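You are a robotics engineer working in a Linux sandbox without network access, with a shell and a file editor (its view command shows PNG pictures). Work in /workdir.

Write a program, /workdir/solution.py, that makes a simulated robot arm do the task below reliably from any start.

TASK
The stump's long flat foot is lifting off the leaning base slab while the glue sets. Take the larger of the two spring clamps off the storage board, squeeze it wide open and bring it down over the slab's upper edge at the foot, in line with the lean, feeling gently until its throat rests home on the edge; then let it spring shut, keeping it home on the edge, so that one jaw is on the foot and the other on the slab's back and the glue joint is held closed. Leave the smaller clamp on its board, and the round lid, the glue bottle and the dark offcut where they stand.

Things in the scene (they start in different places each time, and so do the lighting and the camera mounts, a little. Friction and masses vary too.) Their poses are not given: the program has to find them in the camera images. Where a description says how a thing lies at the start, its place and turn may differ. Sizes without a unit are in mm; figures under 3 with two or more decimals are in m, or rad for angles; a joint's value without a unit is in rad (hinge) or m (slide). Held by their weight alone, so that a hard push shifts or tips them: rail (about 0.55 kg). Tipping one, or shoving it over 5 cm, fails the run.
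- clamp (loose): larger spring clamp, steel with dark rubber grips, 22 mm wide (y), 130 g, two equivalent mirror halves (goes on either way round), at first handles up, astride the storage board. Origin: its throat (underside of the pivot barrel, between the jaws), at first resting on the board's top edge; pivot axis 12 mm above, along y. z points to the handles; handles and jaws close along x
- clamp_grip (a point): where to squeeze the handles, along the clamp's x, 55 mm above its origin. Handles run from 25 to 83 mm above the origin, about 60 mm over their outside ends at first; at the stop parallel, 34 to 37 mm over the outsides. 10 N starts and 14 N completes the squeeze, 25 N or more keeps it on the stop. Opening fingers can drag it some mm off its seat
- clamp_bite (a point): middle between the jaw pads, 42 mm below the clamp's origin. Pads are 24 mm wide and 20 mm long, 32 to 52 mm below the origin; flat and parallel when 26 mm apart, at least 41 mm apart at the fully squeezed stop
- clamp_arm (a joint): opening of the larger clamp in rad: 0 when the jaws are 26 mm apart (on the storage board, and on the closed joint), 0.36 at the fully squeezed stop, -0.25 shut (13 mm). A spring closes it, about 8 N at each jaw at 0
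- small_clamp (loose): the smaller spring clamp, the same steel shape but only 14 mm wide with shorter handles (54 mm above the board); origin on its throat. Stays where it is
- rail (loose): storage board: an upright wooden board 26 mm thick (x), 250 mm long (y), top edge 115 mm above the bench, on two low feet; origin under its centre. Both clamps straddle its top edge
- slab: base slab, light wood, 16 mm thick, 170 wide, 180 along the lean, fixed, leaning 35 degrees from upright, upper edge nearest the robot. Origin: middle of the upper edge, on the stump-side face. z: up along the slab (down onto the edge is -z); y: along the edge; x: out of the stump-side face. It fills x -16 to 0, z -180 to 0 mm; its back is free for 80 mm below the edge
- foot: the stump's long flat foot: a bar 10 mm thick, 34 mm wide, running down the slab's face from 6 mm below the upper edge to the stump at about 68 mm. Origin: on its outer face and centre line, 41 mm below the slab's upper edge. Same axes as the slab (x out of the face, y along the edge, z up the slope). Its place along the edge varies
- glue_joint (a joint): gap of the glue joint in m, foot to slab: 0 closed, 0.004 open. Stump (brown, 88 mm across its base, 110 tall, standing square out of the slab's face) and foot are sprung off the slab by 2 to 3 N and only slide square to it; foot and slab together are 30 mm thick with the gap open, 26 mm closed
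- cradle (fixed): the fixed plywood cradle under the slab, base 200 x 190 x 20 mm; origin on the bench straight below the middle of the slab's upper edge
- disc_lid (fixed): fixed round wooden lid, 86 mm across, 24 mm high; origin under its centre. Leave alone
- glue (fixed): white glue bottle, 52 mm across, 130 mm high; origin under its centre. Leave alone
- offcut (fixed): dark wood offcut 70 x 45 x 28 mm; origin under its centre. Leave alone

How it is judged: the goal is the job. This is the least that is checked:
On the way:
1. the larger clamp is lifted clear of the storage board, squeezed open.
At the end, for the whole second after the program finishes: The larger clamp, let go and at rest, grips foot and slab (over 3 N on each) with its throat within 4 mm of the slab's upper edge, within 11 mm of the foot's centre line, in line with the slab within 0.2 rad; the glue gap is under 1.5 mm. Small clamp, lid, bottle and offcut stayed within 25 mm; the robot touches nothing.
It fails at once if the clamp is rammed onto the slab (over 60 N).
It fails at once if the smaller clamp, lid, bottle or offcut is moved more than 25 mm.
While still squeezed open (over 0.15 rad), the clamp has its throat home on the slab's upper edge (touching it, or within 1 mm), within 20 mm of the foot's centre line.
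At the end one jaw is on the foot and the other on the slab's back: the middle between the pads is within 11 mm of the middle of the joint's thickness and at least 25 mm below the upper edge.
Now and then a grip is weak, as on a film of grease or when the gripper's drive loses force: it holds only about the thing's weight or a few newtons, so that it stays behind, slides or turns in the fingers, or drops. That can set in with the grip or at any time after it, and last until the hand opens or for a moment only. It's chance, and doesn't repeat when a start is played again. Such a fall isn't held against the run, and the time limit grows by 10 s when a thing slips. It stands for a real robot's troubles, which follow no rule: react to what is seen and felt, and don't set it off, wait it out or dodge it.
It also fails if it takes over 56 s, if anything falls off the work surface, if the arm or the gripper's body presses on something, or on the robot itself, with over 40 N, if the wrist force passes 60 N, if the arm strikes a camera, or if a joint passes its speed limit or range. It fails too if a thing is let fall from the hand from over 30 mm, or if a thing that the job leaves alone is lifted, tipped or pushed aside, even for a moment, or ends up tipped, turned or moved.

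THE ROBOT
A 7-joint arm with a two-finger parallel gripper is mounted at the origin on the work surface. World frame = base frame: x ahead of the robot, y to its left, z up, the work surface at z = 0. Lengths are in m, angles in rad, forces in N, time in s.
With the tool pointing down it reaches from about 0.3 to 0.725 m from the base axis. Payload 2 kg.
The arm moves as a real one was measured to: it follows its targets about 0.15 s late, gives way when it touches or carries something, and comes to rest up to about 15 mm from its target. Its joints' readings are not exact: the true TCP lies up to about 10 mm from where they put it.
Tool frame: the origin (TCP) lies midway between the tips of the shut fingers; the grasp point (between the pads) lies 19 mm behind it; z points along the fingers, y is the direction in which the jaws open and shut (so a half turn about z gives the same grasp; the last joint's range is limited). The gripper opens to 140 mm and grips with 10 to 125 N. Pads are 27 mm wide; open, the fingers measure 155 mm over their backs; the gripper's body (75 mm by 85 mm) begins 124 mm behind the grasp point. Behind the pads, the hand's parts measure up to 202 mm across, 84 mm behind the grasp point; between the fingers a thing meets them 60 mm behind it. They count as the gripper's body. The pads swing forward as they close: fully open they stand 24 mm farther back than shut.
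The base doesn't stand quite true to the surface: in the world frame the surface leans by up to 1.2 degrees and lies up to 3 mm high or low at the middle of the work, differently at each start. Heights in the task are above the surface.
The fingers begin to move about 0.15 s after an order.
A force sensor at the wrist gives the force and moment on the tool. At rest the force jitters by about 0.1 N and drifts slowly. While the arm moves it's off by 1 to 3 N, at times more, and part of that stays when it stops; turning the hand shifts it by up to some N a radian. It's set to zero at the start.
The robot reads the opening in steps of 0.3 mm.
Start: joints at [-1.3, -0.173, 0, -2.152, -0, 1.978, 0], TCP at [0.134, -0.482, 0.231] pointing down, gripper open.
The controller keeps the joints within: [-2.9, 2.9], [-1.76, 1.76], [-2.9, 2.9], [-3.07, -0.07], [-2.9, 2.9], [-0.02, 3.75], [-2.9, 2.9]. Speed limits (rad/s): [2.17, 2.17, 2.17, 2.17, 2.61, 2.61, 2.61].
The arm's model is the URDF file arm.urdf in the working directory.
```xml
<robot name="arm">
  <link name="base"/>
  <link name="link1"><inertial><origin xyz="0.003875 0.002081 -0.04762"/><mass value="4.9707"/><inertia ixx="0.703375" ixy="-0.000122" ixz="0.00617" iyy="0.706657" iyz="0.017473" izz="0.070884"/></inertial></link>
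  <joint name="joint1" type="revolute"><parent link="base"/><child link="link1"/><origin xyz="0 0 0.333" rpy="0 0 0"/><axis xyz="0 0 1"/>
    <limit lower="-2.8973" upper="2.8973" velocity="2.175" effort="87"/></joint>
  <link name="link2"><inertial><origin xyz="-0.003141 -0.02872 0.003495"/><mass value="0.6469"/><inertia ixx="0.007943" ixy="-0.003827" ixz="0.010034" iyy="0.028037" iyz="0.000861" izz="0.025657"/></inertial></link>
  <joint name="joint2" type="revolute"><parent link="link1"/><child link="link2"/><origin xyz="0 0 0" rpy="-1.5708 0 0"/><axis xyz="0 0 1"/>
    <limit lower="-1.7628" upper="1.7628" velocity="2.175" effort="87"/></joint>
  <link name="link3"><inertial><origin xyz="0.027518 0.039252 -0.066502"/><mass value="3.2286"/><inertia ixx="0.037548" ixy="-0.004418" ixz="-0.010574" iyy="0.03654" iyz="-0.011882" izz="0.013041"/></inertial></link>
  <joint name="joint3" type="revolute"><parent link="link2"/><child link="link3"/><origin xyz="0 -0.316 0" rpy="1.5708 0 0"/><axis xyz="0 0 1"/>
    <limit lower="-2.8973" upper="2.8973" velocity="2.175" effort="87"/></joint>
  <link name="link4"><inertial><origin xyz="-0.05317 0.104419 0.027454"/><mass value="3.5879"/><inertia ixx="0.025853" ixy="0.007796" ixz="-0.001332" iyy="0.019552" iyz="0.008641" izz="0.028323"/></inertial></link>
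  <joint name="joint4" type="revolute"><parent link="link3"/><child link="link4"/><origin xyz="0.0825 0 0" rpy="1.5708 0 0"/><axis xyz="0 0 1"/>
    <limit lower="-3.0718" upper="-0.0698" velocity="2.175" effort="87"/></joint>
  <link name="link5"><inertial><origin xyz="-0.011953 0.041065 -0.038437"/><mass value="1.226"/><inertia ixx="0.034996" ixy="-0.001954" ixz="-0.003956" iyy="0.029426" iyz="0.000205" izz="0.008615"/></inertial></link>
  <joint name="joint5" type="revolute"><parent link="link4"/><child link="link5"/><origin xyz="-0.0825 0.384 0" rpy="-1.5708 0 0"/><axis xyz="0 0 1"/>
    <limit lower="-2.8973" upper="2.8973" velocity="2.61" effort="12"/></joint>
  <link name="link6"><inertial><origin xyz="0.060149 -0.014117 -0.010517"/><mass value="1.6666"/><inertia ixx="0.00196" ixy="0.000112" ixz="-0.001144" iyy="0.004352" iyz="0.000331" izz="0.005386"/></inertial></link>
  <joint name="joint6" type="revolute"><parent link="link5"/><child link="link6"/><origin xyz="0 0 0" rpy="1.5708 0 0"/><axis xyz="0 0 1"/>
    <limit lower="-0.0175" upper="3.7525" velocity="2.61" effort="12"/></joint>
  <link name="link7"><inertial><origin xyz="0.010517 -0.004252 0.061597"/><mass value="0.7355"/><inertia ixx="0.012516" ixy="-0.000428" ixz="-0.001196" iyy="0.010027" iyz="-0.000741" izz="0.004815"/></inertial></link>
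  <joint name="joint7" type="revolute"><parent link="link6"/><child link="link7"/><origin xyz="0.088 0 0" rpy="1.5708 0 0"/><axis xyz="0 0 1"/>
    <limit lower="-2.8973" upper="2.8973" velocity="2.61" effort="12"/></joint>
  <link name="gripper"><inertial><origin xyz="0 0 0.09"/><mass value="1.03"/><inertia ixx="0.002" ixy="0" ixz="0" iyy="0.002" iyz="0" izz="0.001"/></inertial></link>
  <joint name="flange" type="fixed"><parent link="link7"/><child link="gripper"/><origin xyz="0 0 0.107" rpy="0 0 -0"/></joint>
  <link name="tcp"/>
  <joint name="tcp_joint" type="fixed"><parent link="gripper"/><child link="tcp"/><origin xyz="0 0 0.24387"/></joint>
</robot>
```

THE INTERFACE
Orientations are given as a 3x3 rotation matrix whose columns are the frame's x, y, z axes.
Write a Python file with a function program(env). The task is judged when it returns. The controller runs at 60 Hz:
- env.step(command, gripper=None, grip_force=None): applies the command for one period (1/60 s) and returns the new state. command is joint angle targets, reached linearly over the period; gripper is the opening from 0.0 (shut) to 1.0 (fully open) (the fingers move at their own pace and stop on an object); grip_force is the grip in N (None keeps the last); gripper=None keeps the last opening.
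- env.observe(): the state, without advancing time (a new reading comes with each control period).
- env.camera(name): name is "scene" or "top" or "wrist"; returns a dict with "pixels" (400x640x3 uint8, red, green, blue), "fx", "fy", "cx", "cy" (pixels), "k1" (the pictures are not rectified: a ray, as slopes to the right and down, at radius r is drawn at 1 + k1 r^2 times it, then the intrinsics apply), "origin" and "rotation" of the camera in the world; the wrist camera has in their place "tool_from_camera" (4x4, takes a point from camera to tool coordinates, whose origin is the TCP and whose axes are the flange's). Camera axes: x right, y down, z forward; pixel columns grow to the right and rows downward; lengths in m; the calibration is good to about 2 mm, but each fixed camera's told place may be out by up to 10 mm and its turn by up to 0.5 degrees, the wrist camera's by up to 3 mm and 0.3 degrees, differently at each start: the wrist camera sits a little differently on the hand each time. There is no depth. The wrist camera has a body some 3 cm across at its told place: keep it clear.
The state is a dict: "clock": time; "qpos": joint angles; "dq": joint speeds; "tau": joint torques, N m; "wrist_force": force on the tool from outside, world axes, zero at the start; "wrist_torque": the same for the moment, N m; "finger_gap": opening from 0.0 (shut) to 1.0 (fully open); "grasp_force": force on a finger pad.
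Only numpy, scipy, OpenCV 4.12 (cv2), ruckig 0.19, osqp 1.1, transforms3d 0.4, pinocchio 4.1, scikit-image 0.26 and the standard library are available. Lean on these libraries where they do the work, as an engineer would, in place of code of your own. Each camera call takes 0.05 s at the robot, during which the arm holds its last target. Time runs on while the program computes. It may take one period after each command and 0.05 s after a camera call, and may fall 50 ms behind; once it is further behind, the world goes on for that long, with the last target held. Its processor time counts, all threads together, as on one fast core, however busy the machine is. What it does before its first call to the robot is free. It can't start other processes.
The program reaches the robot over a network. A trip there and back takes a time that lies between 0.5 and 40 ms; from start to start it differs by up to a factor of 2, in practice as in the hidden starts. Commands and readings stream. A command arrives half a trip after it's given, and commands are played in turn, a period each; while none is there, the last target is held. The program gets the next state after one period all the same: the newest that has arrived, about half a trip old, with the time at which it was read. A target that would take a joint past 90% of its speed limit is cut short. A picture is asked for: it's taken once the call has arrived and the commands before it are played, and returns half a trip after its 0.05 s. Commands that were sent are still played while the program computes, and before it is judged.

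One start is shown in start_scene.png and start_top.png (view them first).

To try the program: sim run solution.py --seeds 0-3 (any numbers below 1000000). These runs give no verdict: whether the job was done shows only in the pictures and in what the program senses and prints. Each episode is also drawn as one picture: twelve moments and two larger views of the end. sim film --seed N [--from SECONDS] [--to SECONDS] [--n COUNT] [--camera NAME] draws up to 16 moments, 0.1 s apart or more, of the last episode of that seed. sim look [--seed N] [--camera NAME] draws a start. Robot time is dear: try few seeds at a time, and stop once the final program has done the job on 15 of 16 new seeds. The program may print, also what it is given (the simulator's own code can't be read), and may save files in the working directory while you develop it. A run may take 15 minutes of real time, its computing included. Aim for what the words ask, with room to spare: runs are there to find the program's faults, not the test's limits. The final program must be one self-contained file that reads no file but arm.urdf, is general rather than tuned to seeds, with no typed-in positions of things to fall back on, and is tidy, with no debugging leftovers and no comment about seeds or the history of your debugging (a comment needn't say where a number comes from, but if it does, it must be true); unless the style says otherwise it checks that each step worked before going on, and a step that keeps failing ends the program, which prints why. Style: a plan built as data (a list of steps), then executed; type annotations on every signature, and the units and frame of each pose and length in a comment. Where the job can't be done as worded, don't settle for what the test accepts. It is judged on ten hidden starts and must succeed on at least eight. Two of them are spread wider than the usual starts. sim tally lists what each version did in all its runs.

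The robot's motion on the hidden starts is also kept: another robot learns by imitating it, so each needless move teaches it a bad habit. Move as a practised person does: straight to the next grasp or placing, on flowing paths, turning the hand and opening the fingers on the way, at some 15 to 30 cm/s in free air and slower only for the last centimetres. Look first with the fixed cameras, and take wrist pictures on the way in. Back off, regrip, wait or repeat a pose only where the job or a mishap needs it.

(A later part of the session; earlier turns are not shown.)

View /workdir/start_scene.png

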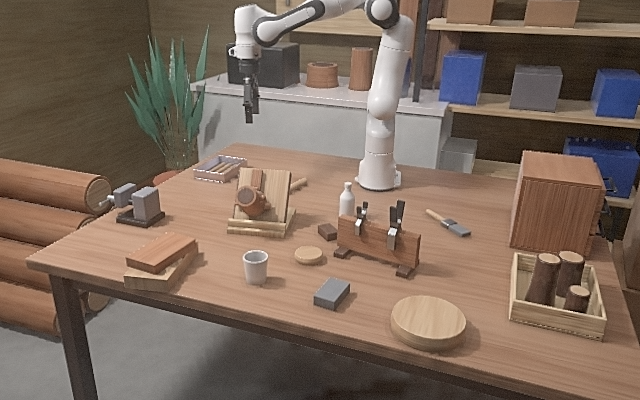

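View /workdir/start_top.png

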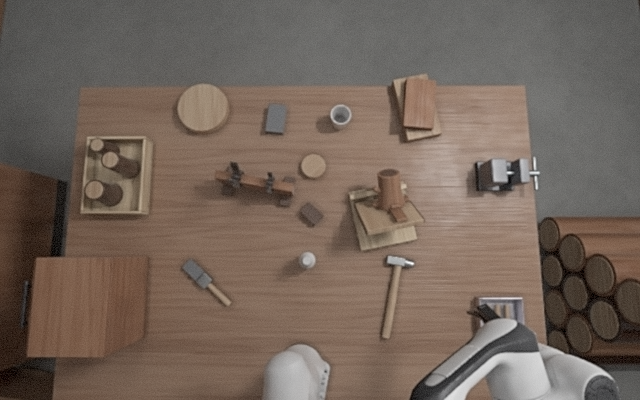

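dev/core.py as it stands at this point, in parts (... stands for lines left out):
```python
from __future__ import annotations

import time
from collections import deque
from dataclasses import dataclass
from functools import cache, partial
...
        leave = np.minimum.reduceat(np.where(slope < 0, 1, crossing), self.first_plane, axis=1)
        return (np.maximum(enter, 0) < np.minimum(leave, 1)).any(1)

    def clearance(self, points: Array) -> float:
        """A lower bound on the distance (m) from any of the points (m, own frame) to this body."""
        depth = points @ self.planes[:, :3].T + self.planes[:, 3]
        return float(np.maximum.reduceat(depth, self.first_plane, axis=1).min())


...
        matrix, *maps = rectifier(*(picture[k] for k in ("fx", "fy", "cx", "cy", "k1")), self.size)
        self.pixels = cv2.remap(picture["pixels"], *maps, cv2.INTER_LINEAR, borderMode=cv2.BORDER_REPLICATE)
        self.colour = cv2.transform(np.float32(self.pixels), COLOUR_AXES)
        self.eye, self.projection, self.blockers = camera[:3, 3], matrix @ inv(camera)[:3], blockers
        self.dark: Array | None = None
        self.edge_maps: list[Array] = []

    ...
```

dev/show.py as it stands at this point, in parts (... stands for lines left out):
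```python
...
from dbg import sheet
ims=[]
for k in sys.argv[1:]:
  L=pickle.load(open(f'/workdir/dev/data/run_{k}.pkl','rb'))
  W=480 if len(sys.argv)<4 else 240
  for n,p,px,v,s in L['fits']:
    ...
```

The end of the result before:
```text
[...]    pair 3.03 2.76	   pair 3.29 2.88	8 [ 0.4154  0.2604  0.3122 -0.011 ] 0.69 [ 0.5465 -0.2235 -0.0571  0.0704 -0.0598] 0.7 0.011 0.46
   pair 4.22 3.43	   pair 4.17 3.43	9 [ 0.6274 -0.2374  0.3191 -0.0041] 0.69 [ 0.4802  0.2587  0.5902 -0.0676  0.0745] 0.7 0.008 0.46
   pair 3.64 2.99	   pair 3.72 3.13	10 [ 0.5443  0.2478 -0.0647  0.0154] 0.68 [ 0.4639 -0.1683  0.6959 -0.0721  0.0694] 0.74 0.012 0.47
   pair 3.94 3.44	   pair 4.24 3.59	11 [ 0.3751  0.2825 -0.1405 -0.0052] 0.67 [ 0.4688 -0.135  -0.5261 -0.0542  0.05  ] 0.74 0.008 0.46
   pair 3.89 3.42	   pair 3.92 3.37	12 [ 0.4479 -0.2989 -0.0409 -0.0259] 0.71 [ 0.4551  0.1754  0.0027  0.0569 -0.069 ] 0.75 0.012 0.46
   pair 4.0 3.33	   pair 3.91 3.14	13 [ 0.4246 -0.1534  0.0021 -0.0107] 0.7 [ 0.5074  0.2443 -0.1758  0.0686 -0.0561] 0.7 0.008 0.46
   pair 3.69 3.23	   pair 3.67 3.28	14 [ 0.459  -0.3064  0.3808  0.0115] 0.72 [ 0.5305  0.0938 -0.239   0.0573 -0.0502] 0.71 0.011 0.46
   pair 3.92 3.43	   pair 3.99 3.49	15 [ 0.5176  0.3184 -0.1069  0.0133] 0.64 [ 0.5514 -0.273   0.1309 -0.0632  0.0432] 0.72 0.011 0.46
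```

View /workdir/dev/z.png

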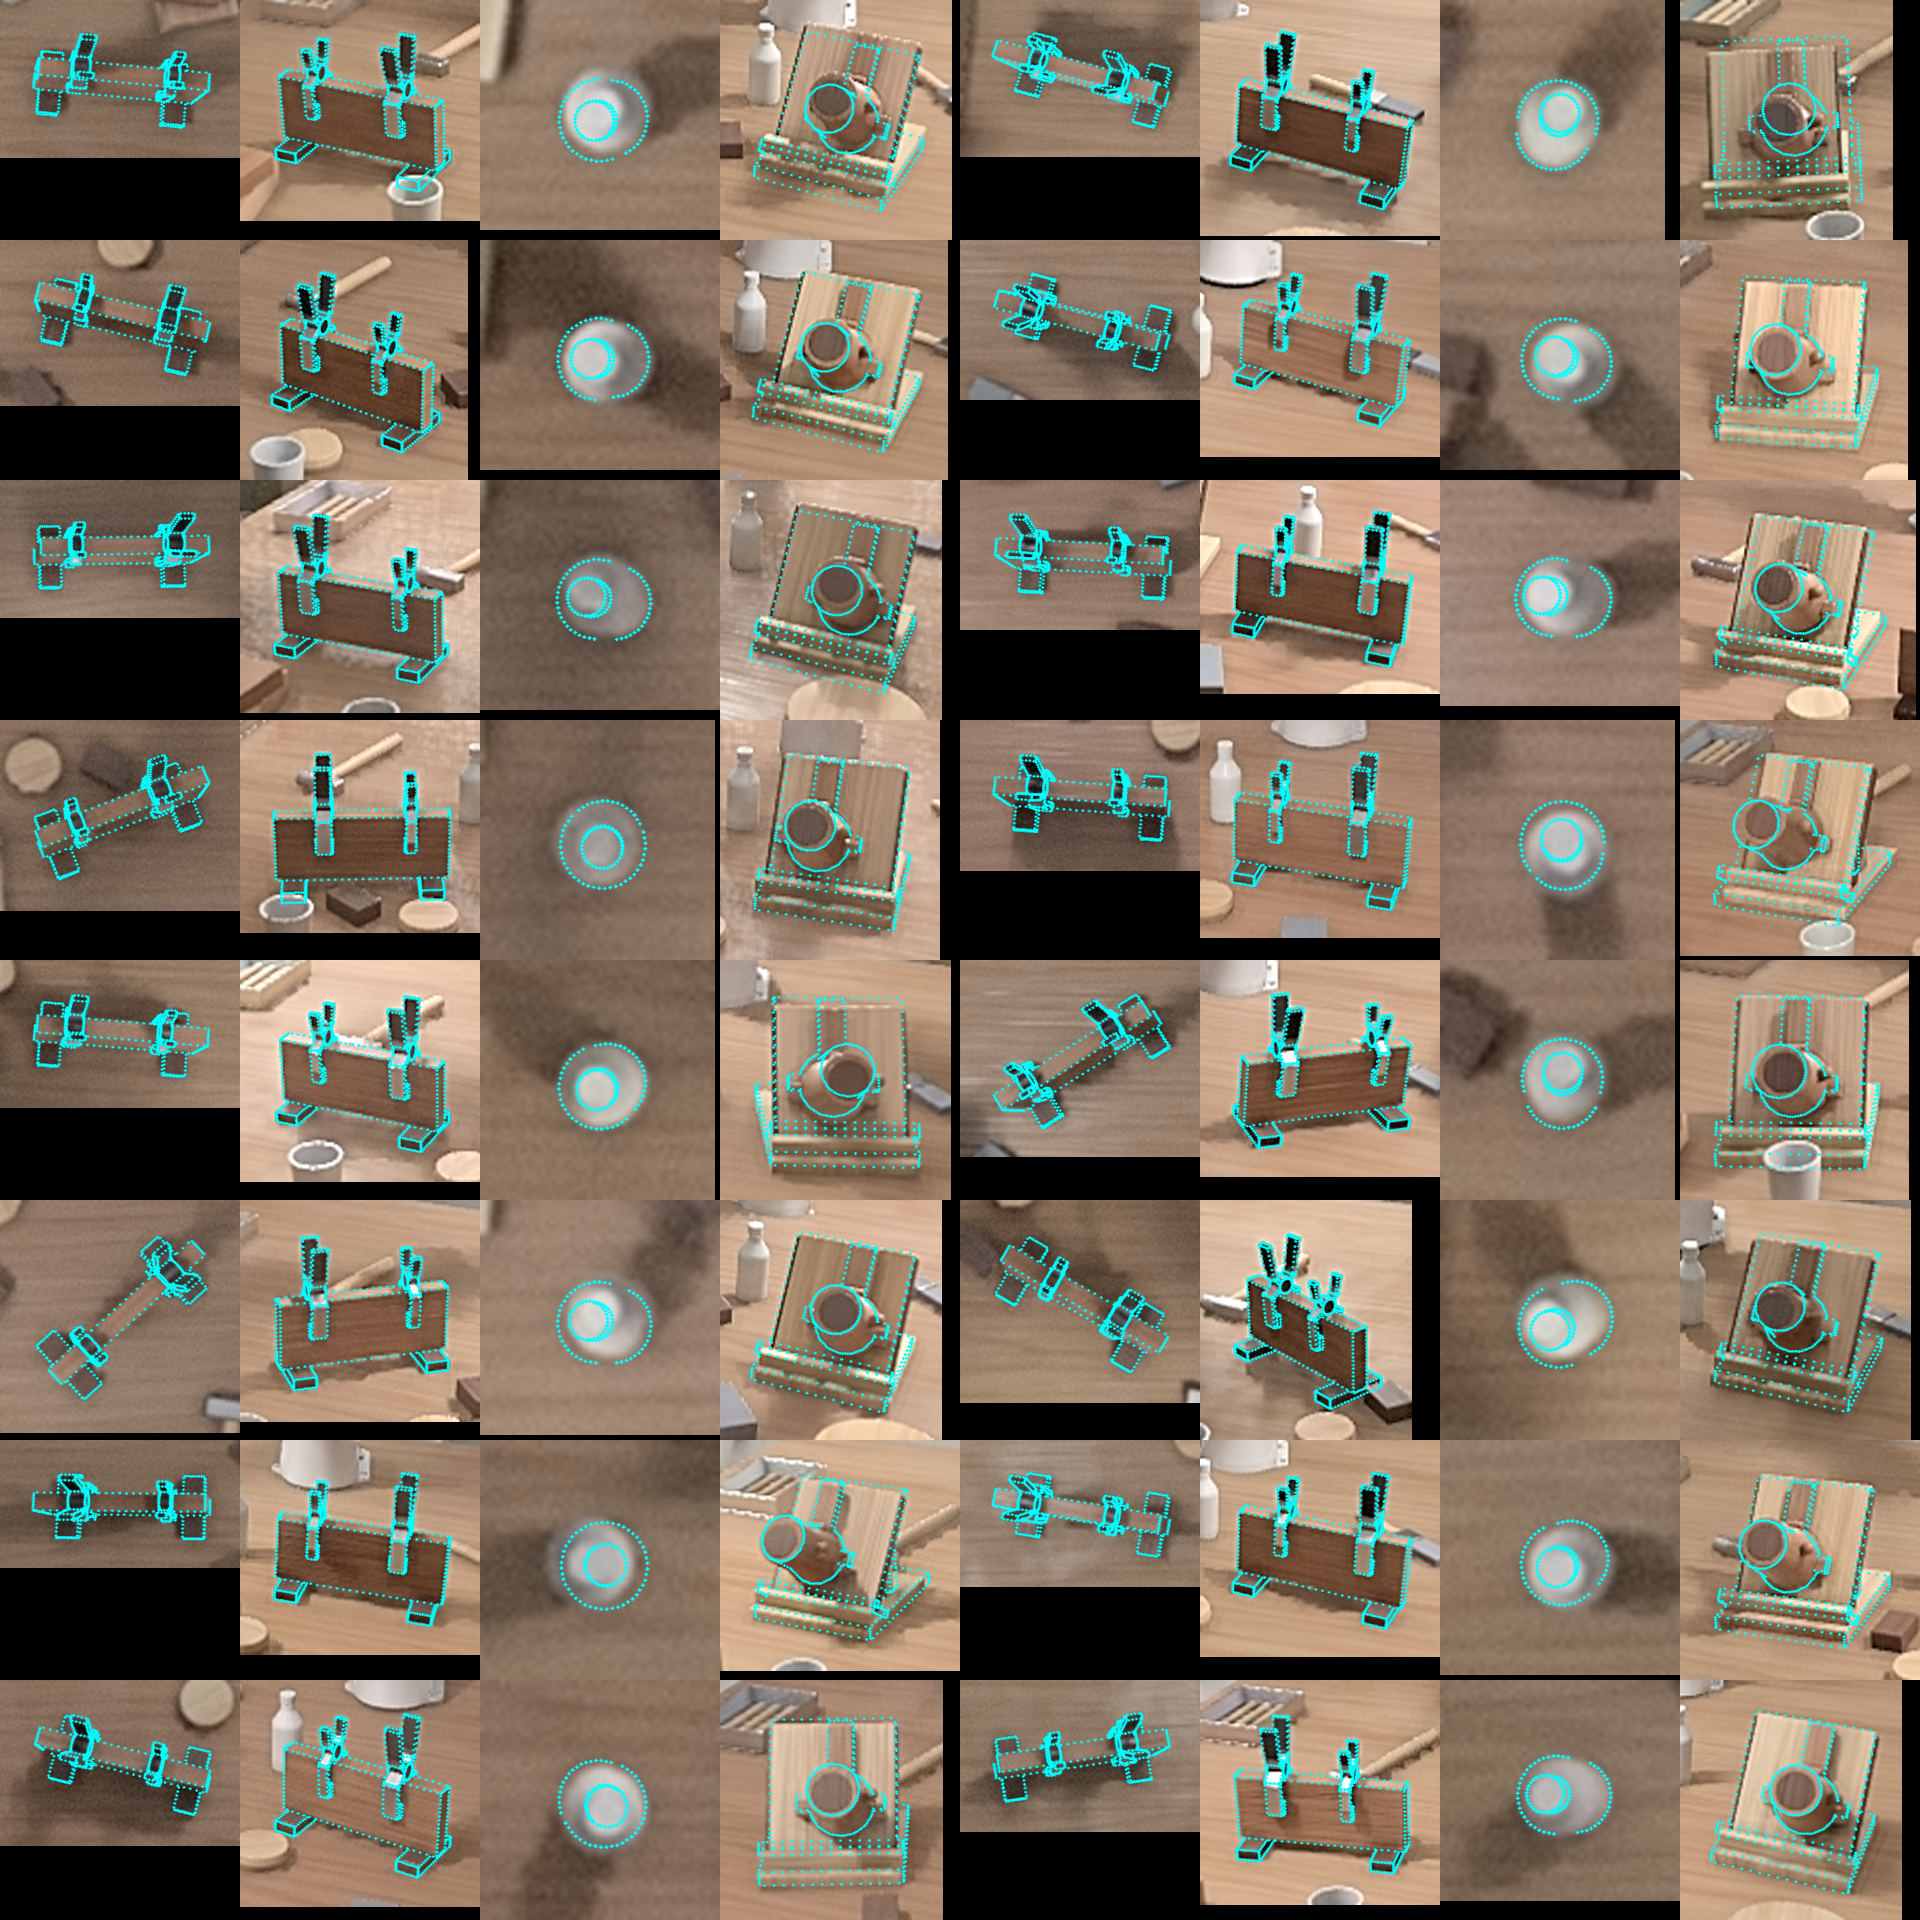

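```bash
cd /workdir/dev; export OMP_NUM_THREADS=1 OPENBLAS_NUM_THREADS=1
python3 - <<'E'
s=open('core.py').read()
s=s.replace('''    def clearance(self, points: Array) -> float:
        """A lower bound on the distance (m) from any of the points (m, own frame) to this body."""
        depth = points @ self.planes[:, :3].T + self.planes[:, 3]
        return float(np.maximum.reduceat(depth, self.first_plane, axis=1).min())''','''    def distance(self, points: Array) -> Array:
        """A lower bound on each point's distance to this body (m, own frame)."""
        depth = points @ self.planes[:, :3].T + self.planes[:, 3]
        return np.maximum.reduceat(depth, self.first_plane, axis=1).min(1)''')
s=s.replace('''        self.eye, self.projection, self.blockers = camera[:3, 3], matrix @ inv(camera)[:3], blockers
''','''        self.camera, self.eye, self.blockers = camera, camera[:3, 3], blockers
        self.projection = matrix @ inv(camera)[:3]
''')
open('core.py','w').write(s)
s=open('arm.py').read()
for a,b in (('GAINS[0]','3.4'),('GAINS[1]','5'),('GAINS[2]','0.95'),('GAINS[3]','170'),('GAINS[4]','0.3'),('GAINS[5]','0.3'),('GAINS[6]','0.012'),('GAINS=[3.4,5,.95,170,.3,.3,.012]\n','')): s=s.replace(a,b)
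s=s.replace("        self.opening, self.grip = FULL_OPENING, 40.0  # m and N, as ordered\n","        self.idle = np.zeros(3)  # N, world: what the force sensor reads without contact\n        self.opening = FULL_OPENING  # m, as ordered\n").replace('self.grip)','GRIP_FORCE)').replace("JOINT_LOW = ","GRIP_FORCE = 50.0     # N\nJOINT_LOW = ",1)
s=s.replace('''        self.work(0.008)''','''        if not yielding:
            self.idle += 0.03 * (self.force - self.idle)
        self.work(0.009)''')
s=s.replace('''    def tick(self''','''    def push(self, direction: Array) -> float:
        """The contact force (N) on the tool along a world direction."""
        return float((self.force - self.idle) @ direction)

    def tick(self''')
s=s.replace('''            leaving = (jacobian.T @ np.linalg.solve(jacobian @ jacobian.T + 1e-4 * np.eye(6), error)) * (joints - middle) < 0\n''','')
open('arm.py','w').write(s)
E
cat > task.py <<'E'
from arm import *
#--8<--


# ---------------------------------------------------------------- what is known, and looking

UP = np.array([0.0, 0.0, 1.0])
WAYS_ROUND = np.eye(4), pose(turn=(0, 0, np.pi))  # in the clamp's frame: both look and work the same
TOOL_DOWN_HANDLES = np.array([[0, -1, 0, 0], [-1, 0, 0, 0], [0, 0, -1, 0], [0, 0, 0, 1.0]])  # tool in clamp frame
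GRIP_POINT = np.array([0, 0, 55 * MM])  # m, clamp frame
JOINT_MIDDLE = -2 * MM      # m, slab frame x: between the open and the closed joint's middle
OPEN_GAP = 98 * MM          # m, finger opening that clears the handles
SQUEEZED_GAPS = 27 * MM, 38 * MM  # m, finger openings on handles at their stop
HOVER = 60 * MM             # m, throat above the slab's edge with the jaws just clear of it
CRUISE = 0.335              # m, tool height above the bench at which the clamp clears everything
GOOD_SUPPORT = 0.5
WRIST_SPREAD = np.array([0.01, 0.01, 0.01, 0.03, 0.012, 0.012])  # m and rad, a standing thing about a sweep's result
CLAMP_SPREAD = np.array([0.004, 0.004, 0.004, 0.04, 0.04, 0.04])  # m and rad, likewise for the clamp
# Spheres (x, y, z, radius; m, tool frame) around the open fingers, the hand's body, the wrist and the camera.
HAND = np.array([(x, side * y, z, radius) for side in (-1, 1) for x, y, z, radius in (
    *((x, 54, z, 7) for x in (-7, 7) for z in (-16, -30, -45, -60)),
    (0, 64, -80, 20), (0, 66, -105, 22), (0, 45, -130, 28), (0, 10, -175, 42), (0, 10, -220, 42))]
    + [(0, 0, z, 55) for z in (-270, -320, -370)] + [(-71, -11, -224, 25)]) * MM


class Setback(Exception):
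    """A step did not work; plan names the list of steps to go on with."""

    def __init__(self, reason: str, plan: str) -> None:
        super().__init__(reason)
        self.plan = plan


class Task:
    """The arm and all that is known about the things."""

    def __init__(self, env: Any) -> None:
        self.env, self.arm = env, Arm(env)
        self.fixed_views: list[View] = []  # top and scene, from the start
        self.mount = np.eye(4)     # m: the wrist camera in the tool frame
        self.board = np.zeros(8)   # values of board_scene
        self.slab = np.zeros(7)    # values of slab_scene
        self.board_seen = self.slab_seen = False  # by the wrist camera
        self.clamp = np.eye(4)     # m, world: where the larger clamp last rested
        self.clamp_opening = 0.0   # rad, as it rested there
        self.lost_at = np.eye(4)   # m, world: where the clamp was when the fingers last had it
        self.grasp = np.eye(4)     # m: the tool in the clamp's frame, as planned
        self.in_hand = np.eye(4)   # m: the clamp in the tool frame, as measured
        self.way_round = np.eye(4)  # how the clamp goes onto the slab

    def home(self) -> Array:
        """The clamp's world pose (m) when it is home on the slab's edge."""
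        return slab_scene(self.slab)[1][1] @ SLAB_ON_CRADLE @ pose((JOINT_MIDDLE, 0, 0)) @ self.way_round

    def tool_over_home(self, height: float) -> Array:
        """The tool's world pose (m) that holds the throat a height (m, along the lean) above its home."""
        return self.home() @ pose((0, 0, height)) @ inv(self.in_hand)

    def held(self) -> Array:
        """The held clamp's world pose (m)."""
        return self.arm.tool @ self.in_hand

    def bench_height(self) -> float:
        """The bench's world z (m) between the board and the slab."""
        return (self.board[2] + self.slab[2]) / 2

    def squeezing(self) -> bool:
        return SQUEEZED_GAPS[0] < self.arm.gap < SQUEEZED_GAPS[1]

    def wrist_view(self) -> View:
        picture, tool = self.arm.wrist_picture()
        return View(picture, tool @ self.mount, fingers(KNUCKLE, tool, self.arm.gap) + fingers(PAD, tool, self.arm.gap))


def across(view: View, span: float, step: float = 3 * MM) -> Grid:
    """Shifts up to a span (m) square to a camera's axis."""
    return Grid(view.camera[:3, :2].T * step, (2 * round(span / step) + 1,) * 2)


def revise(view: View, build: Callable[[Array], Scene], values: Array, seen: bool) -> Job:
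    """A standing thing's values from a wrist view; it is sought widely unless seen before. Gives a Fit."""
    ray = (values[:3] + 0.1 * UP - view.eye) / norm(values[:3] + 0.1 * UP - view.eye)
    depths, turns = ((-0.008, 0, 0.008), (0,)) if seen else (np.linspace(-0.02, 0.02, 5), (-0.04, 0, 0.04))
    starts = [values + np.r_[depth * ray, turn, np.zeros(len(values) - 4)] for depth in depths for turn in turns]
    spread = np.r_[WRIST_SPREAD, np.full(len(values) - 6, 0.002)]
    return (yield from seek(view, build, starts, across(view, 0.009 if seen else 0.042), spread, 3 if seen else 4))


def see_board(task: Task, view: View) -> Job:
    """Correct the board's and the clamp's place; the fixed cameras' error carries over to the slab."""
    found = yield from revise(view, board_scene, task.board, task.board_seen)
    if found.support < GOOD_SUPPORT:
        return
    error = found.values - task.board
    task.slab[:2] += error[:2] + error[3] * (task.slab - task.board)[[1, 0]] * (-1, 1)
    task.slab[3] += error[3]
    task.board, task.board_seen = found.values, True
    task.clamp = board_scene(task.board)[1][1]


def see_clamp(task: Task, view: View) -> Job:
    """Correct the place of the clamp where it rests."""
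    found = yield from seek(view, partial(clamp_scene, task.clamp_opening), [clamp_values(task.clamp)],
                            across(view, 0.015), CLAMP_SPREAD)
    if found.support > GOOD_SUPPORT:
        task.clamp = pose(found.values[:3], found.values[3:])


def see_held_and_slab(task: Task, view: View) -> Job:
    """Measure the clamp in the fingers and the slab in the same picture, so that the camera's errors cancel."""
    tool = view.camera @ inv(task.mount)
    starts = [clamp_values(tool @ task.in_hand @ pose(GRIP_POINT, (turn, 0, 0)) @ pose(-GRIP_POINT))
              for turn in np.linspace(-0.6, 0.6, 7)]
    slides = Grid(tool[:3, [0, 2]].T * [[3 * MM], [5 * MM]], (15, 17))
    held = yield from seek(view, partial(clamp_scene, SQUEEZED), starts, slides, CLAMP_SPREAD, 2)
    if held.support > GOOD_SUPPORT:
        task.in_hand = inv(tool) @ pose(held.values[:3], held.values[3:])
    view.blockers.append((clamp_body(SQUEEZED), tool @ task.in_hand))
    found = yield from revise(view, slab_scene, task.slab, task.slab_seen)
    if found.support > GOOD_SUPPORT:
        task.slab, task.slab_seen = found.values, True


def blackest(view: View, fits: Sequence[tuple[Fit, float]]) -> tuple[Array, float] | None:
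    """Of fits of the clamp with their openings (rad), the best credible one's world pose (m) and opening."""
    rated = [(found.support + 0.3 * view.blackness(clamp_scene(opening, found.values), across(view, 0))[0, 0],
              pose(found.values[:3], found.values[3:]), opening) for found, opening in fits]
    best = max(rated, key=lambda entry: entry[0])
    return best[1:] if best[0] > 0.75 else None


def seek_perched(view: View, perch: Array, opening: float) -> tuple[Array, float] | None:
    """The clamp's world pose (m) and opening (rad), if it still sits on or a little above a perch (world pose)."""
    starts = [clamp_values(perch @ pose((0, 0, rise), (tilt, 0, 0)))
              for rise in (0, 0.015, 0.03, 0.045) for tilt in np.linspace(-0.6, 0.6, 7)]
    found = finish(seek(view, partial(clamp_scene, opening), starts, across(view, 0.03), CLAMP_SPREAD * 1.5, 5))
    return blackest(view, [(found, opening)])


def seek_fallen(view: View, spot: Array) -> tuple[Array, float] | None:
    """The clamp's world pose (m) and opening (rad), if it lies or stands on the bench around a spot (m, world)."""
    on_side, on_edge, upright = (pose((0, 0, 12 * MM), (np.pi / 2, 0, 0)), pose((0, 0, 26 * MM), (0, 1.405, 0)),
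                                 pose((0, 0, 54 * MM)))
    fits = []
    for rest, turns in ((on_side, 32), (on_edge, 32), (upright, 16)):
        starts = [clamp_values(pose(spot, (0, 0, turn * np.pi / 16)) @ rest) for turn in range(turns)]
        fits.append((finish(seek(view, partial(clamp_scene, SHUT), starts, Grid(LEVEL * 5 * MM, (81, 81)),
                                 CLAMP_SPREAD * 2, 4)), SHUT))
    return blackest(view, fits)


# ---------------------------------------------------------------- moving

Look = tuple[float, Callable[[Task, View], Job]]  # the length left (m) at which to take a wrist picture, and its use


def glide(task: Task, route: Route, goal: Callable[[], Array] | None = None, looks: Sequence[Look] = (),
          watch: Callable[[Task], None] | None = None, touch: float = 0.0) -> None:
    """Follow a route, bending it smoothly onto a goal (world pose) that pictures taken on the way correct.
    A contact within the last touch (m) of the way ends it."""
    arm, looks = task.arm, list(looks)
    halfway = aimed = route.goal
    moment, catch_up = 0.0, 0.0
    while moment < route.times[-1] or arm.job:
        left = route.at(moment)[2]
        looking = bool(looks) and not arm.job and left <= looks[0][0]
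        lead = 0.03 if looking else 0.0  # s: half the pause for a picture is made up before it and half after
        duration, catch_up = PERIOD + lead + catch_up, lead
        moment += duration
        halfway = blend(halfway, goal() if goal else route.goal, 0.17)
        aimed = blend(aimed, halfway, 0.17)
        tool, arm.posture, _ = route.at(moment)
        arm.tick(aimed @ inv(route.goal) @ tool, duration)
        if watch:
            watch(task)
        if left < touch and arm.push(UP) > 4:
            arm.target = arm.tool
            return
        if norm(arm.force) > 25:
            arm.target = arm.tool
            raise Setback("the hand ran into something", "realign" if task.squeezing() else "retrieve")
        if looking:
            arm.job = looks.pop(0)[1](task, task.wrist_view())


def halt(task: Task) -> None:
    """Come to rest at the present target."""
    task.arm.job = None
    for _ in range(15):
        task.arm.tick(task.arm.target)


def gentle_stop(speed: float) -> list[tuple[float, float]]:
    """A pace (m left, m/s) that comes to rest softly from a speed (m/s)."""
    return [(0, 0), (0.001, 0.03), (0.03, min(speed, 0.09)), (0.1, min(speed, 0.16)), (0.2, speed)]


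def reach_route(task: Task, goal: Array) -> Route:
    """The way to a grasp (world pose, m), coming in along the fingers."""
    start, end = task.arm.target[:3, 3], goal[:3, 3]
    room = min(1.0, norm(end - start) / 0.25)
    guides = [end - room * length * goal[:3, 2] for length in (0.16, 0.11, 0.06)]
    if norm((end - start)[:2]) > 0.25:
        guides.insert(0, np.r_[(0.75 * start + 0.25 * end)[:2], CRUISE - 0.02])
    return Route(task.arm, guides, goal, (0, 0.1), gentle_stop(0.28))


def clearance(task: Task, obstacles: Scene, tools: Sequence[Array]) -> float:
    """The least distance (m) of the open hand, at tool poses (world), from obstacles and the bench."""
    points = np.vstack([apply(tool, HAND[:, :3]) for tool in tools])
    distances = [body.distance(apply(inv(frame), points)) for body, frame in obstacles]
    return float((np.min([*distances, points[:, 2] - task.bench_height() + 0.01], axis=0)
                  - np.tile(HAND[:, 3], len(tools))).min())


def obstacles_of(task: Task) -> Scene:
    """The tall things on the bench."""
    board, _, small_clamp = board_scene(task.board)
    return [board, small_clamp, *slab_scene(task.slab), (BOTTLE, find_bottle(task.fixed_views))]


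def grasp_options(task: Task) -> list[tuple[Array, Array]]:
    """Grasps (tool in clamp frame, m) with the way round onto the slab, easiest on the arm first.
    The hand comes down along the handles if it can, and otherwise leans about the closing axis."""
    kinematics, options = task.arm.kinematics, []
    upright = task.clamp[2, 2] > 0.6
    for lean in (0,) if upright else np.radians([-90, -75, -60, -45, 45, 60, 75, 90]):
        for way in WAYS_ROUND:
            grasp = pose(GRIP_POINT, (lean, 0, 0)) @ way @ TOOL_DOWN_HANDLES @ pose((0, 0, 19 * MM))
            tool = task.clamp @ grasp
            if tool[2, 2] > -0.6:
                continue
            lowest = tool[2, 3] - 13.5 * MM * abs(tool[2, 0]) - 30 * MM * abs(tool[2, 1])
            floor = apply(task.clamp, clamp_body(task.clamp_opening).points)[:, 2].min()
            grasp = grasp @ pose((0, 0, min(lowest - floor - 3 * MM, 0) / -tool[2, 2]))
            taking, taking_strain = kinematics.posture(task.clamp @ grasp)
            for way_round in WAYS_ROUND:
                placing, placing_strain = kinematics.posture(task.home() @ task.way_round @ way_round @ grasp)
                travel = norm(taking - task.arm.reference) ** 2 + norm(placing - taking) ** 2
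                options.append((taking_strain + placing_strain + 0.3 * travel + abs(lean), grasp, way_round))
    return [option[1:] for option in sorted(options, key=lambda option: option[0])]


def perch_of(task: Task, clamp: Array, height: float) -> tuple[Array, float] | None:
    """The seat (world pose, m) that a clamp pose is less than a height (m) above, and the opening (rad) there."""
    for seat_pose, opening in ((task.home(), 0.0), (task.clamp, task.clamp_opening)):
        offset = (inv(seat_pose) @ clamp)[:3, 3]
        if norm(offset[:2]) < 0.035 and -0.05 < offset[2] < height:
            return seat_pose, opening
    return None


def check_grip(task: Task) -> None:
    """Stop and choose a remedy when the fingers no longer have the handles on their stop."""
    if task.squeezing():
        return
    task.lost_at = task.held()
    halt(task)
    if task.squeezing():
        raise Setback("the grip gave way for a moment", "deliver")
    if task.arm.gap > SQUEEZED_GAPS[1] and not perch_of(task, task.held(), 0.045):
        raise Setback("the grip is too weak to keep the clamp open", "set down")
    raise Setback("the clamp slipped", "retrieve")


def press(task: Task, advance: float = 0.0) -> None:
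    """One period of keeping the throat on the edge with about 10 N, moving ahead by an advance (m) besides."""
    arm, out = task.arm, task.home()[:3, 2]
    advance += PERIOD * np.clip(0.003 * (10 - arm.push(out)), -0.02, 0.02)
    arm.tick(pose(-advance * out) @ arm.target, yielding=True)


def misplacement(task: Task, clamp: Array, height: float) -> str:
    """What is wrong with a clamp's world pose (m) on the slab, allowing a height (m) for the measurement."""
    offset = inv(task.home()) @ clamp
    lean = np.arccos(min(offset[2, 2], 1.0))
    if abs(offset[1, 3]) < 7 * MM and offset[2, 3] < height and lean < 0.13:
        return ""
    return (f"the throat is {offset[2, 3] / MM:.0f} mm above the edge, {offset[1, 3] / MM:.0f} mm beside the foot's"
            f" line, and the clamp leans {lean:.2f} rad")


# ---------------------------------------------------------------- the steps

def survey(task: Task) -> None:
    """Find the board and the slab with the fixed cameras, and calibrate the wrist camera on the finger pads."""
    task.fixed_views = []
    for name in ("top", "scene"):
        picture = task.env.camera(name)
        camera = pose(picture["origin"])
        camera[:3, :3] = picture["rotation"]
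        task.fixed_views.append(View(picture, camera, []))
        finish(task.fixed_views[-1].prepare(2))
    picture, gap = task.env.camera("wrist"), task.arm.gap
    view = View(picture, np.array(picture["tool_from_camera"]), fingers(KNUCKLE, np.eye(4), gap))
    pads = finish(fit(view, lambda shift: fingers(PAD, pose(shift), gap), np.zeros(3), np.array([2, 2, 0.3]) * MM,
                      (3, 2, 1.5, 1)))
    task.mount = pose(-pads.values) @ view.camera

    board, slab = find_board(task.fixed_views), find_slab(task.fixed_views)
    if min(board.support, slab.support) < GOOD_SUPPORT:
        raise Setback(f"no clear sight of the {'board' if board.support < slab.support else 'slab'}", "job")
    task.board, task.slab = board.values, slab.values
    task.clamp = board_scene(task.board)[1][1]
    task.grasp, task.way_round = grasp_options(task)[0]


def reach(task: Task) -> None:
    """Bring the open fingers down around the handles of the clamp on the board."""
    task.arm.opening = OPEN_GAP
    glide(task, reach_route(task, task.clamp @ task.grasp), lambda: task.clamp @ task.grasp,
          [(0.17, see_board), (0.08, see_board)])
    task.lost_at = task.clamp
    if not task.board_seen:
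        raise Setback("the wrist camera does not find the board", "retrieve")


def squeeze(task: Task) -> None:
    """Close on the handles, rising with the pads' forward swing, until they are on their stop."""
    arm, start = task.arm, task.arm.target
    arm.opening = 0.0
    gaps = deque([arm.gap], 5)
    for _ in range(70):
        closed = np.interp(arm.gap, (0.05, 0.085), (1, 0))
        arm.tick(start @ pose((0, 0, -4 * MM * closed)), yielding=arm.gap < 0.075)
        gaps.append(arm.gap)
        if arm.gap < SQUEEZED_GAPS[1] and np.ptp(gaps) < 0.5 * MM:
            break
    task.lost_at = task.clamp
    if not task.squeezing():
        raise Setback(f"the fingers stopped at {arm.gap / MM:.0f} mm", "retrieve")
    task.in_hand = inv(task.grasp) @ pose((0, 0, (inv(task.grasp @ inv(arm.tool) @ task.clamp @ task.grasp)
                                                  @ task.grasp)[2, 3] * 0))
    task.in_hand[:3, 3] = (inv(arm.tool) @ task.clamp)[:3, 3] * (1, 0, 1)


def carry(task: Task) -> None:
    """Lift the open clamp clear and bring it in line with the lean, jaws just above the slab's edge."""
    arm, goal = task.arm, partial(task.tool_over_home, HOVER)
    if perch_of(task, task.held(), 0.14) and norm(task.held()[:3, 3] - task.home()[:3, 3]) < 0.14:
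        return realign(task)
    start, end, out = arm.target[:3, 3], goal()[:3, 3], task.home()[:3, 2]
    rise = max(CRUISE - start[2], 0.0)
    guides = [start + share * rise * UP for share in (0.3, 0.55, 1.0)]
    guides += [end + 0.085 * out + 0.02 * UP, end + 0.05 * out, end + 0.02 * out]
    route = Route(arm, guides, goal(), (max(rise - 0.11, 0), 0.05), [(0, 0.055), (0.04, 0.07), (0.15, 0.28)])
    glide(task, route, goal, [(0.11, see_held_and_slab), (0.04, see_held_and_slab)], check_grip)
    if not task.slab_seen:
        raise Setback("the wrist camera does not find the slab", "realign")


def realign(task: Task) -> None:
    """Back out along the lean until the jaws are clear, look again and line up."""
    arm, out = task.arm, task.home()[:3, 2]
    height = out @ (task.held() - task.home())[:3, 3]
    clear = pose(max(HOVER + 0.012 - height, 0.002) * out) @ arm.target
    glide(task, Route(arm, [], clear, (0, 0), gentle_stop(0.15)), looks=[(0.002, see_held_and_slab)], watch=check_grip)
    if not task.slab_seen:
        raise Setback("the wrist camera does not find the slab", "realign")
    goal = partial(task.tool_over_home, HOVER)
    glide(task, Route(arm, [], goal(), (0, 0), [(0, 0.03), (0.02, 0.06)]), watch=check_grip)


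def seat(task: Task) -> None:
    """Feel down over the edge until the throat rests on it, and confirm that with a picture."""
    arm, out = task.arm, task.home()[:3, 2]
    height = out @ (arm.target @ task.in_hand - task.home())[:3, 3]
    while arm.push(out) < 5:
        if height < -0.045:
            raise Setback("the throat does not meet the edge", "realign")
        step = PERIOD * np.interp(height, (0.008, 0.026), (0.02, 0.055))
        height -= step
        arm.tick(blend(pose(-step * out) @ arm.target, task.tool_over_home(height), 0.15), yielding=height < 0.01)
        check_grip(task)
    press(task)
    arm.job = see_held_and_slab(task, task.wrist_view())
    for tick in range(120):
        press(task)
        check_grip(task)
        if not arm.job and arm.push(task.home()[:3, 2]) > 7:
            break
    if fault := misplacement(task, task.held(), 14 * MM):
        raise Setback(fault, "realign")


def release(task: Task) -> None:
    """Open the fingers slowly, pressing on so that the throat stays home while the spring shuts the jaws."""
    arm = task.arm
    task.clamp, task.clamp_opening = task.held(), 0.0
    task.lost_at = task.clamp
    for _ in range(120):
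        arm.opening = min(arm.opening + 0.7 * MM, OPEN_GAP) if arm.opening else arm.gap
        before = arm.gap
        press(task, 0.1 * MM if before > 0.033 else 0.0)
        if arm.gap > 0.052 and arm.state["grasp_force"] < 2.5 or arm.gap > 0.062:
            break
    arm.opening = 85 * MM
    for _ in range(60):
        arm.tick(blend(arm.target, arm.tool, 0.3), yielding=True)
        if arm.gap > 0.07:
            return
    raise Setback("the fingers do not open", "retrieve")


def back_off(task: Task, length: float) -> None:
    """Draw the hand back along the fingers by a length (m)."""
    glide(task, Route(task.arm, [], task.arm.target @ pose((0, 0, -length)), (0, 0), [(0, 0), (0.02, 0.15)]))


def withdraw(task: Task) -> None:
    """Draw the hand clear and check how the clamp sits."""
    back_off(task, 0.07)
    view = task.wrist_view()
    finish(see_clamp(task, view))
    placed = seek_perched(view, task.home(), 0.0) if misplacement(task, task.clamp, 9 * MM) else (task.clamp, 0.0)
    if fault := misplacement(task, placed[0], 9 * MM) if placed else "the clamp is not on the slab":
        raise Setback(fault, "retrieve")


def set_down(task: Task) -> None:
    """Stand a weakly held clamp on the nearest free patch of the bench, to take it afresh."""
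    arm, held, top = task.arm, task.held(), task.fixed_views[0]
    ring = np.array([(x, y, 0) for radius in (0.025, 0.055, 0.085) for x, y in circle(radius, *TILES[1][:2])])
    clutter = top.sample([np.max(top.edge_maps, axis=0)] * len(ring), ring, REACH).ravel()
    spots = np.array([TILES[1] + REACH.shift(row, column) for row, column in np.ndindex(REACH.counts[::-1])])
    cost = 2 * clutter + norm(spots[:, :2] - held[:2, 3], axis=1) + (abs(norm(spots, axis=1) - 0.54) > 0.14)
    obstacles, heading = obstacles_of(task), np.arctan2(held[1, 0], held[0, 0])
    rests = (pose(spot + (task.bench_height() + 54 * MM) * UP, (0, 0, heading)) for spot in spots[np.argsort(cost)])
    rest = next(rest for rest in rests if clearance(task, obstacles, [rest @ inv(task.in_hand)]) > 0.03)

    def still_hanging(task: Task) -> None:
        if task.arm.gap < SQUEEZED_GAPS[0]:
            task.lost_at = task.held()
            raise Setback("the clamp dropped", "retrieve")

    goal = pose(-8 * MM * UP) @ rest @ inv(task.in_hand)
    guides = [np.r_[point[:2, 3], max(height, goal[2, 3] + 0.06)] for point, height in (
        (arm.target, CRUISE), (goal, CRUISE), (goal, CRUISE - 0.08), (goal, 0))]
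    glide(task, Route(arm, guides, goal, (0.02, 0.16), gentle_stop(0.22)), watch=still_hanging, touch=0.05)
    task.clamp, task.clamp_opening, task.lost_at = rest, SHUT, rest


def search(task: Task) -> None:
    """Let go, and find the clamp again: where it was perched, or else fallen on the bench."""
    arm, found = task.arm, None
    arm.opening = OPEN_GAP
    for _ in range(60):
        arm.tick(arm.target)
        if arm.gap > OPEN_GAP - 0.01:
            break
    if perch := perch_of(task, task.lost_at, 0.075):
        height = (inv(perch[0]) @ arm.target)[2, 3]
        back_off(task, np.clip(0.125 - height, 0.005, 0.09))
        halt(task)
        found = seek_perched(task.wrist_view(), *perch)
    outward = task.lost_at[:3, 3] * (1, 1, 0) / norm(task.lost_at[:2, 3])
    for shift in (0.0, 0.15, -0.15):
        if found:
            break
        spot = task.lost_at[:3, 3] * (1, 1, 0) + shift * outward + task.bench_height() * UP
        heading = np.arctan2(arm.target[1, 0], arm.target[0, 0])
        above = outward * np.clip(outward @ spot, 0.38, 0.66) + 0.29 * UP
        vantage = pose(above, (0, 0, heading)) @ pose((0.05, 0, 0), (np.pi, 0, 0))
        lifted = np.r_[arm.target[:2, 3], max(arm.target[2, 3], 0.29)]
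        glide(task, Route(arm, [lifted], vantage, (0, 0), gentle_stop(0.25)))
        halt(task)
        found = seek_fallen(task.wrist_view(), spot)
    if not found:
        raise Setback("the clamp is nowhere to be seen", "retrieve")
    task.clamp, task.clamp_opening = found
    task.lost_at = task.clamp


def reach_again(task: Task) -> None:
    """Take the easiest grasp of the found clamp for which the hand has room, there and at the slab."""
    obstacles = obstacles_of(task)
    for grasp, way_round in grasp_options(task):
        route = reach_route(task, task.clamp @ grasp)
        placing = task.home() @ task.way_round @ way_round @ grasp
        tools = [route.sample(index)[0] for index in range(0, 301, 15)]
        tools += [pose(rise * UP) @ route.goal for rise in (0.04, 0.08, 0.12, 0.16)] + [placing]
        if clearance(task, obstacles, tools) > 0:
            task.grasp, task.way_round = grasp, way_round
            return glide(task, route, lambda: task.clamp @ task.grasp, [(0.08, see_clamp)], touch=0.012)
    raise Setback("there is no room for the hand to take the clamp as it lies", "retrieve")


# ---------------------------------------------------------------- the plan

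@dataclass(frozen=True)
class Step:
    name: str
    run: Callable[[Task], None]


FASTEN = [Step("feel the throat home", seat), Step("let the clamp spring shut", release),
          Step("withdraw and check", withdraw)]
DELIVER = [Step("carry the clamp to the slab", carry), *FASTEN]
TAKE = [Step("squeeze the clamp open", squeeze), *DELIVER]
RETRIEVE = [Step("find the clamp again", search), Step("reach for it again", reach_again), *TAKE]
PLANS = {
    "job": [Step("find the board and the slab", survey), Step("reach for the larger clamp", reach), *TAKE],
    # What is left to do after a setback:
    "deliver": DELIVER,
    "realign": [Step("line the clamp up again", realign), *FASTEN],
    "retrieve": RETRIEVE,
    "set down": [Step("stand the clamp on the bench", set_down), *RETRIEVE],
}
TRIES = 3  # failures of one step that end the program


def program(env: Any) -> None:
    """Execute the plan; a setback replaces the rest of it with the plan for that mishap."""
    task, steps, failures = Task(env), deque(PLANS["job"]), Counter()
    while steps:
        step = steps.popleft()
        try:
            step.run(task)
        except Setback as setback:
            print(f"{task.arm.state['clock']:.1f} s, {step.name}: {setback}")
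            halt(task)
            failures[step] += 1
            if failures[step] == TRIES:
                print(f"Giving up: '{step.name}' failed {TRIES} times, at last because {setback}.")
                return
            steps = deque(PLANS[setback.plan])
    print(f"{task.arm.state['clock']:.1f} s: the clamp is on the joint.")
E
python3 - <<'E'
s=open('task.py').read()
a=s.index("    task.in_hand = inv(task.grasp) @ pose((0, 0, (inv");b=s.index("    task.in_hand[:3, 3] = (inv(arm")
s=s[:a]+"    task.in_hand = inv(task.grasp)\n"+s[b:]
open('task.py','w').write(s)
E
sed -i 's/from collections import deque/from collections import Counter, deque/' core.py
cat > wrap.py <<'E'

#---- dev wrapper
import pickle, os, json
np.set_printoptions(precision=4,suppress=True,linewidth=170)
_L=dict(log=[],pics=[],fits=[],marks=[])
_T=[None]
try: _CFG=json.load(open('/workdir/dev/cfg.json'))
except Exception: _CFG={}
def DBG(*a): pass
def _now(): return _L['log'][-1][2]['clock'] if _L['log'] else 0
_seek=seek
def seek(view,build,starts,grid,spread,keep=3):
    f=yield from _seek(view,build,starts,grid,spread,keep)
    n=getattr(build,'__name__','clamp%.2f'%getattr(build,'args',[0])[0]);t=_T[0]
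    _L['fits'].append((n,view.pixels,view.edges(build(f.values))[1],f.values,f.support))
    if n.startswith('clamp'):
        h=inv(view.camera@inv(t.mount))@pose(f.values[:3],f.values[3:]);d=inv(t.in_hand)@h;d=np.r_[d[:3,3],pin.log3(d[:3,:3])]
    else: d=(f.values-(t.board if n[0]=='b' else t.slab))
    if _CFG.get('v',1): print('   %.2f'%_now(),n,'%.2f'%f.support,f.values[:3],'d',np.round(d*1e3,1))
    return f
class _Env:
    def __init__(s,e): s.e=e;s.t0=None;s.over=False;s.step_name=''
    def observe(s): return s.e.observe()
    def step(s,c,g=None,f=None):
        m=_CFG.get('fault')
        if m and not s.over:
            if s.t0 is None and _L['marks'] and _L['marks'][-1][0]==m['step'] and _now()-_L['marks'][-1][1]>=m['after']: s.t0=_now();print('   FAULT',s.t0)
            if s.t0 is not None:
                if _now()-s.t0>m['for'] or g>.5: s.over=True
                else: g=m['gap']/140
        r=s.e.step(c,g,f);_L['log'].append((np.array(c),g,r));return r
    def camera(s,n):
        b=s.e.observe();r=s.e.camera(n);_L['pics'].append((n,r,b,s.e.observe()));return r
def _wrap(st):
    def run(task):
        _T[0]=task;_L['marks'].append((st.run.__name__,_now()))
        st.run(task);a=task.arm;n=st.run.__name__
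        if n in('seat','release','squeeze'):
            H=task.home() if n!='squeeze' else task.clamp;d=inv(H)@task.held()
            print('   %.2f'%_now(),n,np.round(np.r_[d[:3,3],pin.log3(d[:3,:3])]*1e3,1),'F',np.round((a.force-a.idle)@H[:3,:3],1),'gap %.1f'%(a.gap*1e3))
        if n=='withdraw':
            d=inv(task.home())@task.clamp;print('   final',np.round(np.r_[d[:3,3],pin.log3(d[:3,:3])]*1e3,1))
    return Step(st.name,run)
_W={}
for _k in PLANS: PLANS[_k]=[_W.setdefault(st,_wrap(st)) for st in PLANS[_k]]
_program=program
def program(env):
    e=_Env(env)
    try: _program(e)
    finally:
        e.camera('scene');t=_T[0];_L['end']=dict(slab=t.slab,way=t.way_round,mount=t.mount)
        k=len([f for f in os.listdir('/workdir/dev/data') if f.startswith('run')])
        pickle.dump(_L,open(f'/workdir/dev/data/run_{k}.pkl','wb'));print('saved',k)
E
sh build.sh; cd ..;  for s in 2 5 11; do sim run dev/try.py --seeds $s; done; cd dev; python3 show.py 6 7 8
```

View /workdir/dev/z.png

```text
seed 2: stopped at 3.24 s: the program stopped with an error, or used up its computing time (3.24 s, 0.53 s of it while the program computed)
  peaks (forces smoothed over 0.04 s; joint_speed as a share of its limit): {'wrist_N': 1.76, 'joint_speed': 0.43}
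  printed:
    Traceback (most recent call last):
      File "/workdir/dev/try.py", line 1262, in program
        try: _program(e)
             ~~~~~~~~^^^
      File "/workdir/dev/try.py", line 1204, in program
        step.run(task)
        ~~~~~~~~^^^^^^
      File "/workdir/dev/try.py", line 1250, in run
        st.run(task);a=task.arm;n=st.run.__name__
        ~~~~~~^^^^^^
      File "/workdir/dev/try.py", line 998, in reach
        glide(task, reach_route(task, task.clamp @ task.grasp), lambda: task.clamp @ task.grasp,
        ~~~~~^^^^^^^^^^^^^^^^^^^^^^^^^^^^^^^^^^^^^^^^^^^^^^^^^^^^^^^^^^^^^^^^^^^^^^^^^^^^^^^^^^^
      File "/workdir/dev/try.py", line 860, in glide
        arm.tick(aimed @ inv(route.goal) @ tool, duration)
        ~~~~~~~~^^^^^^^^^^^^^^^^^^^^^^^^^^^^^^^^^^^^^^^^^^
      File "/workdir/dev/try.py", line 612, in tick
        self.work(0.009)
        ~~~~~~~~~^^^^^^^
      File "/workdir/dev/try.py", line 618, in work
        if next(self.job, self) is self:
           ~~~~^^^^^^^^^^^^^^^^
      File "/workdir/dev/try.py", line 782, in see_board
        task.slab[:2] += error[:2] + error[3] * (task.slab - task.board)[[1, 0]] * (-1, 1)
                                                 ~~~~~~~~~~^~~~~~~~~~~~
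    ValueError: operands could not be broadcast together with shapes (7,) (8,) 
       3.18 board_scene 0.74 [ 0.6421 -0.1277 -0.0019] d [  3.7 -17.9  -1.9 -22.4   0.  -16.9   0.8   0.4]
    saved 6
seed 2 drawn, picture: /workdir/pics/film_25_2.png
1 run
seed 5: stopped at 4.28 s: the program stopped with an error, or used up its computing time (4.28 s, 0.54 s of it while the program computed)
  peaks (forces smoothed over 0.04 s; joint_speed as a share of its limit): {'wrist_N': 1.76, 'joint_speed': 0.43}
  printed:
    Traceback (most recent call last):
      File "/workdir/dev/try.py", line 1262, in program
        try: _program(e)
             ~~~~~~~~^^^
      File "/workdir/dev/try.py", line 1204, in program
        step.run(task)
        ~~~~~~~~^^^^^^
      File "/workdir/dev/try.py", line 1250, in run
        st.run(task);a=task.arm;n=st.run.__name__
        ~~~~~~^^^^^^
      File "/workdir/dev/try.py", line 998, in reach
        glide(task, reach_route(task, task.clamp @ task.grasp), lambda: task.clamp @ task.grasp,
        ~~~~~^^^^^^^^^^^^^^^^^^^^^^^^^^^^^^^^^^^^^^^^^^^^^^^^^^^^^^^^^^^^^^^^^^^^^^^^^^^^^^^^^^^
      File "/workdir/dev/try.py", line 860, in glide
        arm.tick(aimed @ inv(route.goal) @ tool, duration)
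        ~~~~~~~~^^^^^^^^^^^^^^^^^^^^^^^^^^^^^^^^^^^^^^^^^^
      File "/workdir/dev/try.py", line 612, in tick
        self.work(0.009)
        ~~~~~~~~~^^^^^^^
      File "/workdir/dev/try.py", line 618, in work
        if next(self.job, self) is self:
           ~~~~^^^^^^^^^^^^^^^^
      File "/workdir/dev/try.py", line 782, in see_board
        task.slab[:2] += error[:2] + error[3] * (task.slab - task.board)[[1, 0]] * (-1, 1)
                                                 ~~~~~~~~~~^~~~~~~~~~~~
    ValueError: operands could not be broadcast together with shapes (7,) (8,) 
       4.22 board_scene 0.79 [0.6421 0.1843 0.0089] d [ 12.   -4.6   8.9 -27.3   3.3 -21.2  -0.5   1.4]
    saved 7
seed 5 drawn, picture: /workdir/pics/film_26_5.png
1 run
seed 11: stopped at 2.78 s: the program stopped with an error, or used up its computing time (2.78 s, 0.52 s of it while the program computed)
  peaks (forces smoothed over 0.04 s; joint_speed as a share of its limit): {'wrist_N': 1.81, 'joint_speed': 0.43}
  printed:
    Traceback (most recent call last):
      File "/workdir/dev/try.py", line 1262, in program
        try: _program(e)
             ~~~~~~~~^^^
      File "/workdir/dev/try.py", line 1204, in program
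        step.run(task)
        ~~~~~~~~^^^^^^
      File "/workdir/dev/try.py", line 1250, in run
        st.run(task);a=task.arm;n=st.run.__name__
        ~~~~~~^^^^^^
      File "/workdir/dev/try.py", line 998, in reach
        glide(task, reach_route(task, task.clamp @ task.grasp), lambda: task.clamp @ task.grasp,
        ~~~~~^^^^^^^^^^^^^^^^^^^^^^^^^^^^^^^^^^^^^^^^^^^^^^^^^^^^^^^^^^^^^^^^^^^^^^^^^^^^^^^^^^^
      File "/workdir/dev/try.py", line 860, in glide
        arm.tick(aimed @ inv(route.goal) @ tool, duration)
        ~~~~~~~~^^^^^^^^^^^^^^^^^^^^^^^^^^^^^^^^^^^^^^^^^^
      File "/workdir/dev/try.py", line 612, in tick
        self.work(0.009)
        ~~~~~~~~~^^^^^^^
      File "/workdir/dev/try.py", line 618, in work
        if next(self.job, self) is self:
           ~~~~^^^^^^^^^^^^^^^^
      File "/workdir/dev/try.py", line 782, in see_board
        task.slab[:2] += error[:2] + error[3] * (task.slab - task.board)[[1, 0]] * (-1, 1)
                                                 ~~~~~~~~~~^~~~~~~~~~~~
    ValueError: operands could not be broadcast together with shapes (7,) (8,) 
       2.72 board_scene 0.62 [ 0.4836 -0.142  -0.    ] d [ 14.2  -7.1  -0.  -10.2  -4.4 -18.5   3.2   0. ]
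    saved 8
seed 11 drawn, picture: /workdir/pics/film_27_11.png
1 run
```

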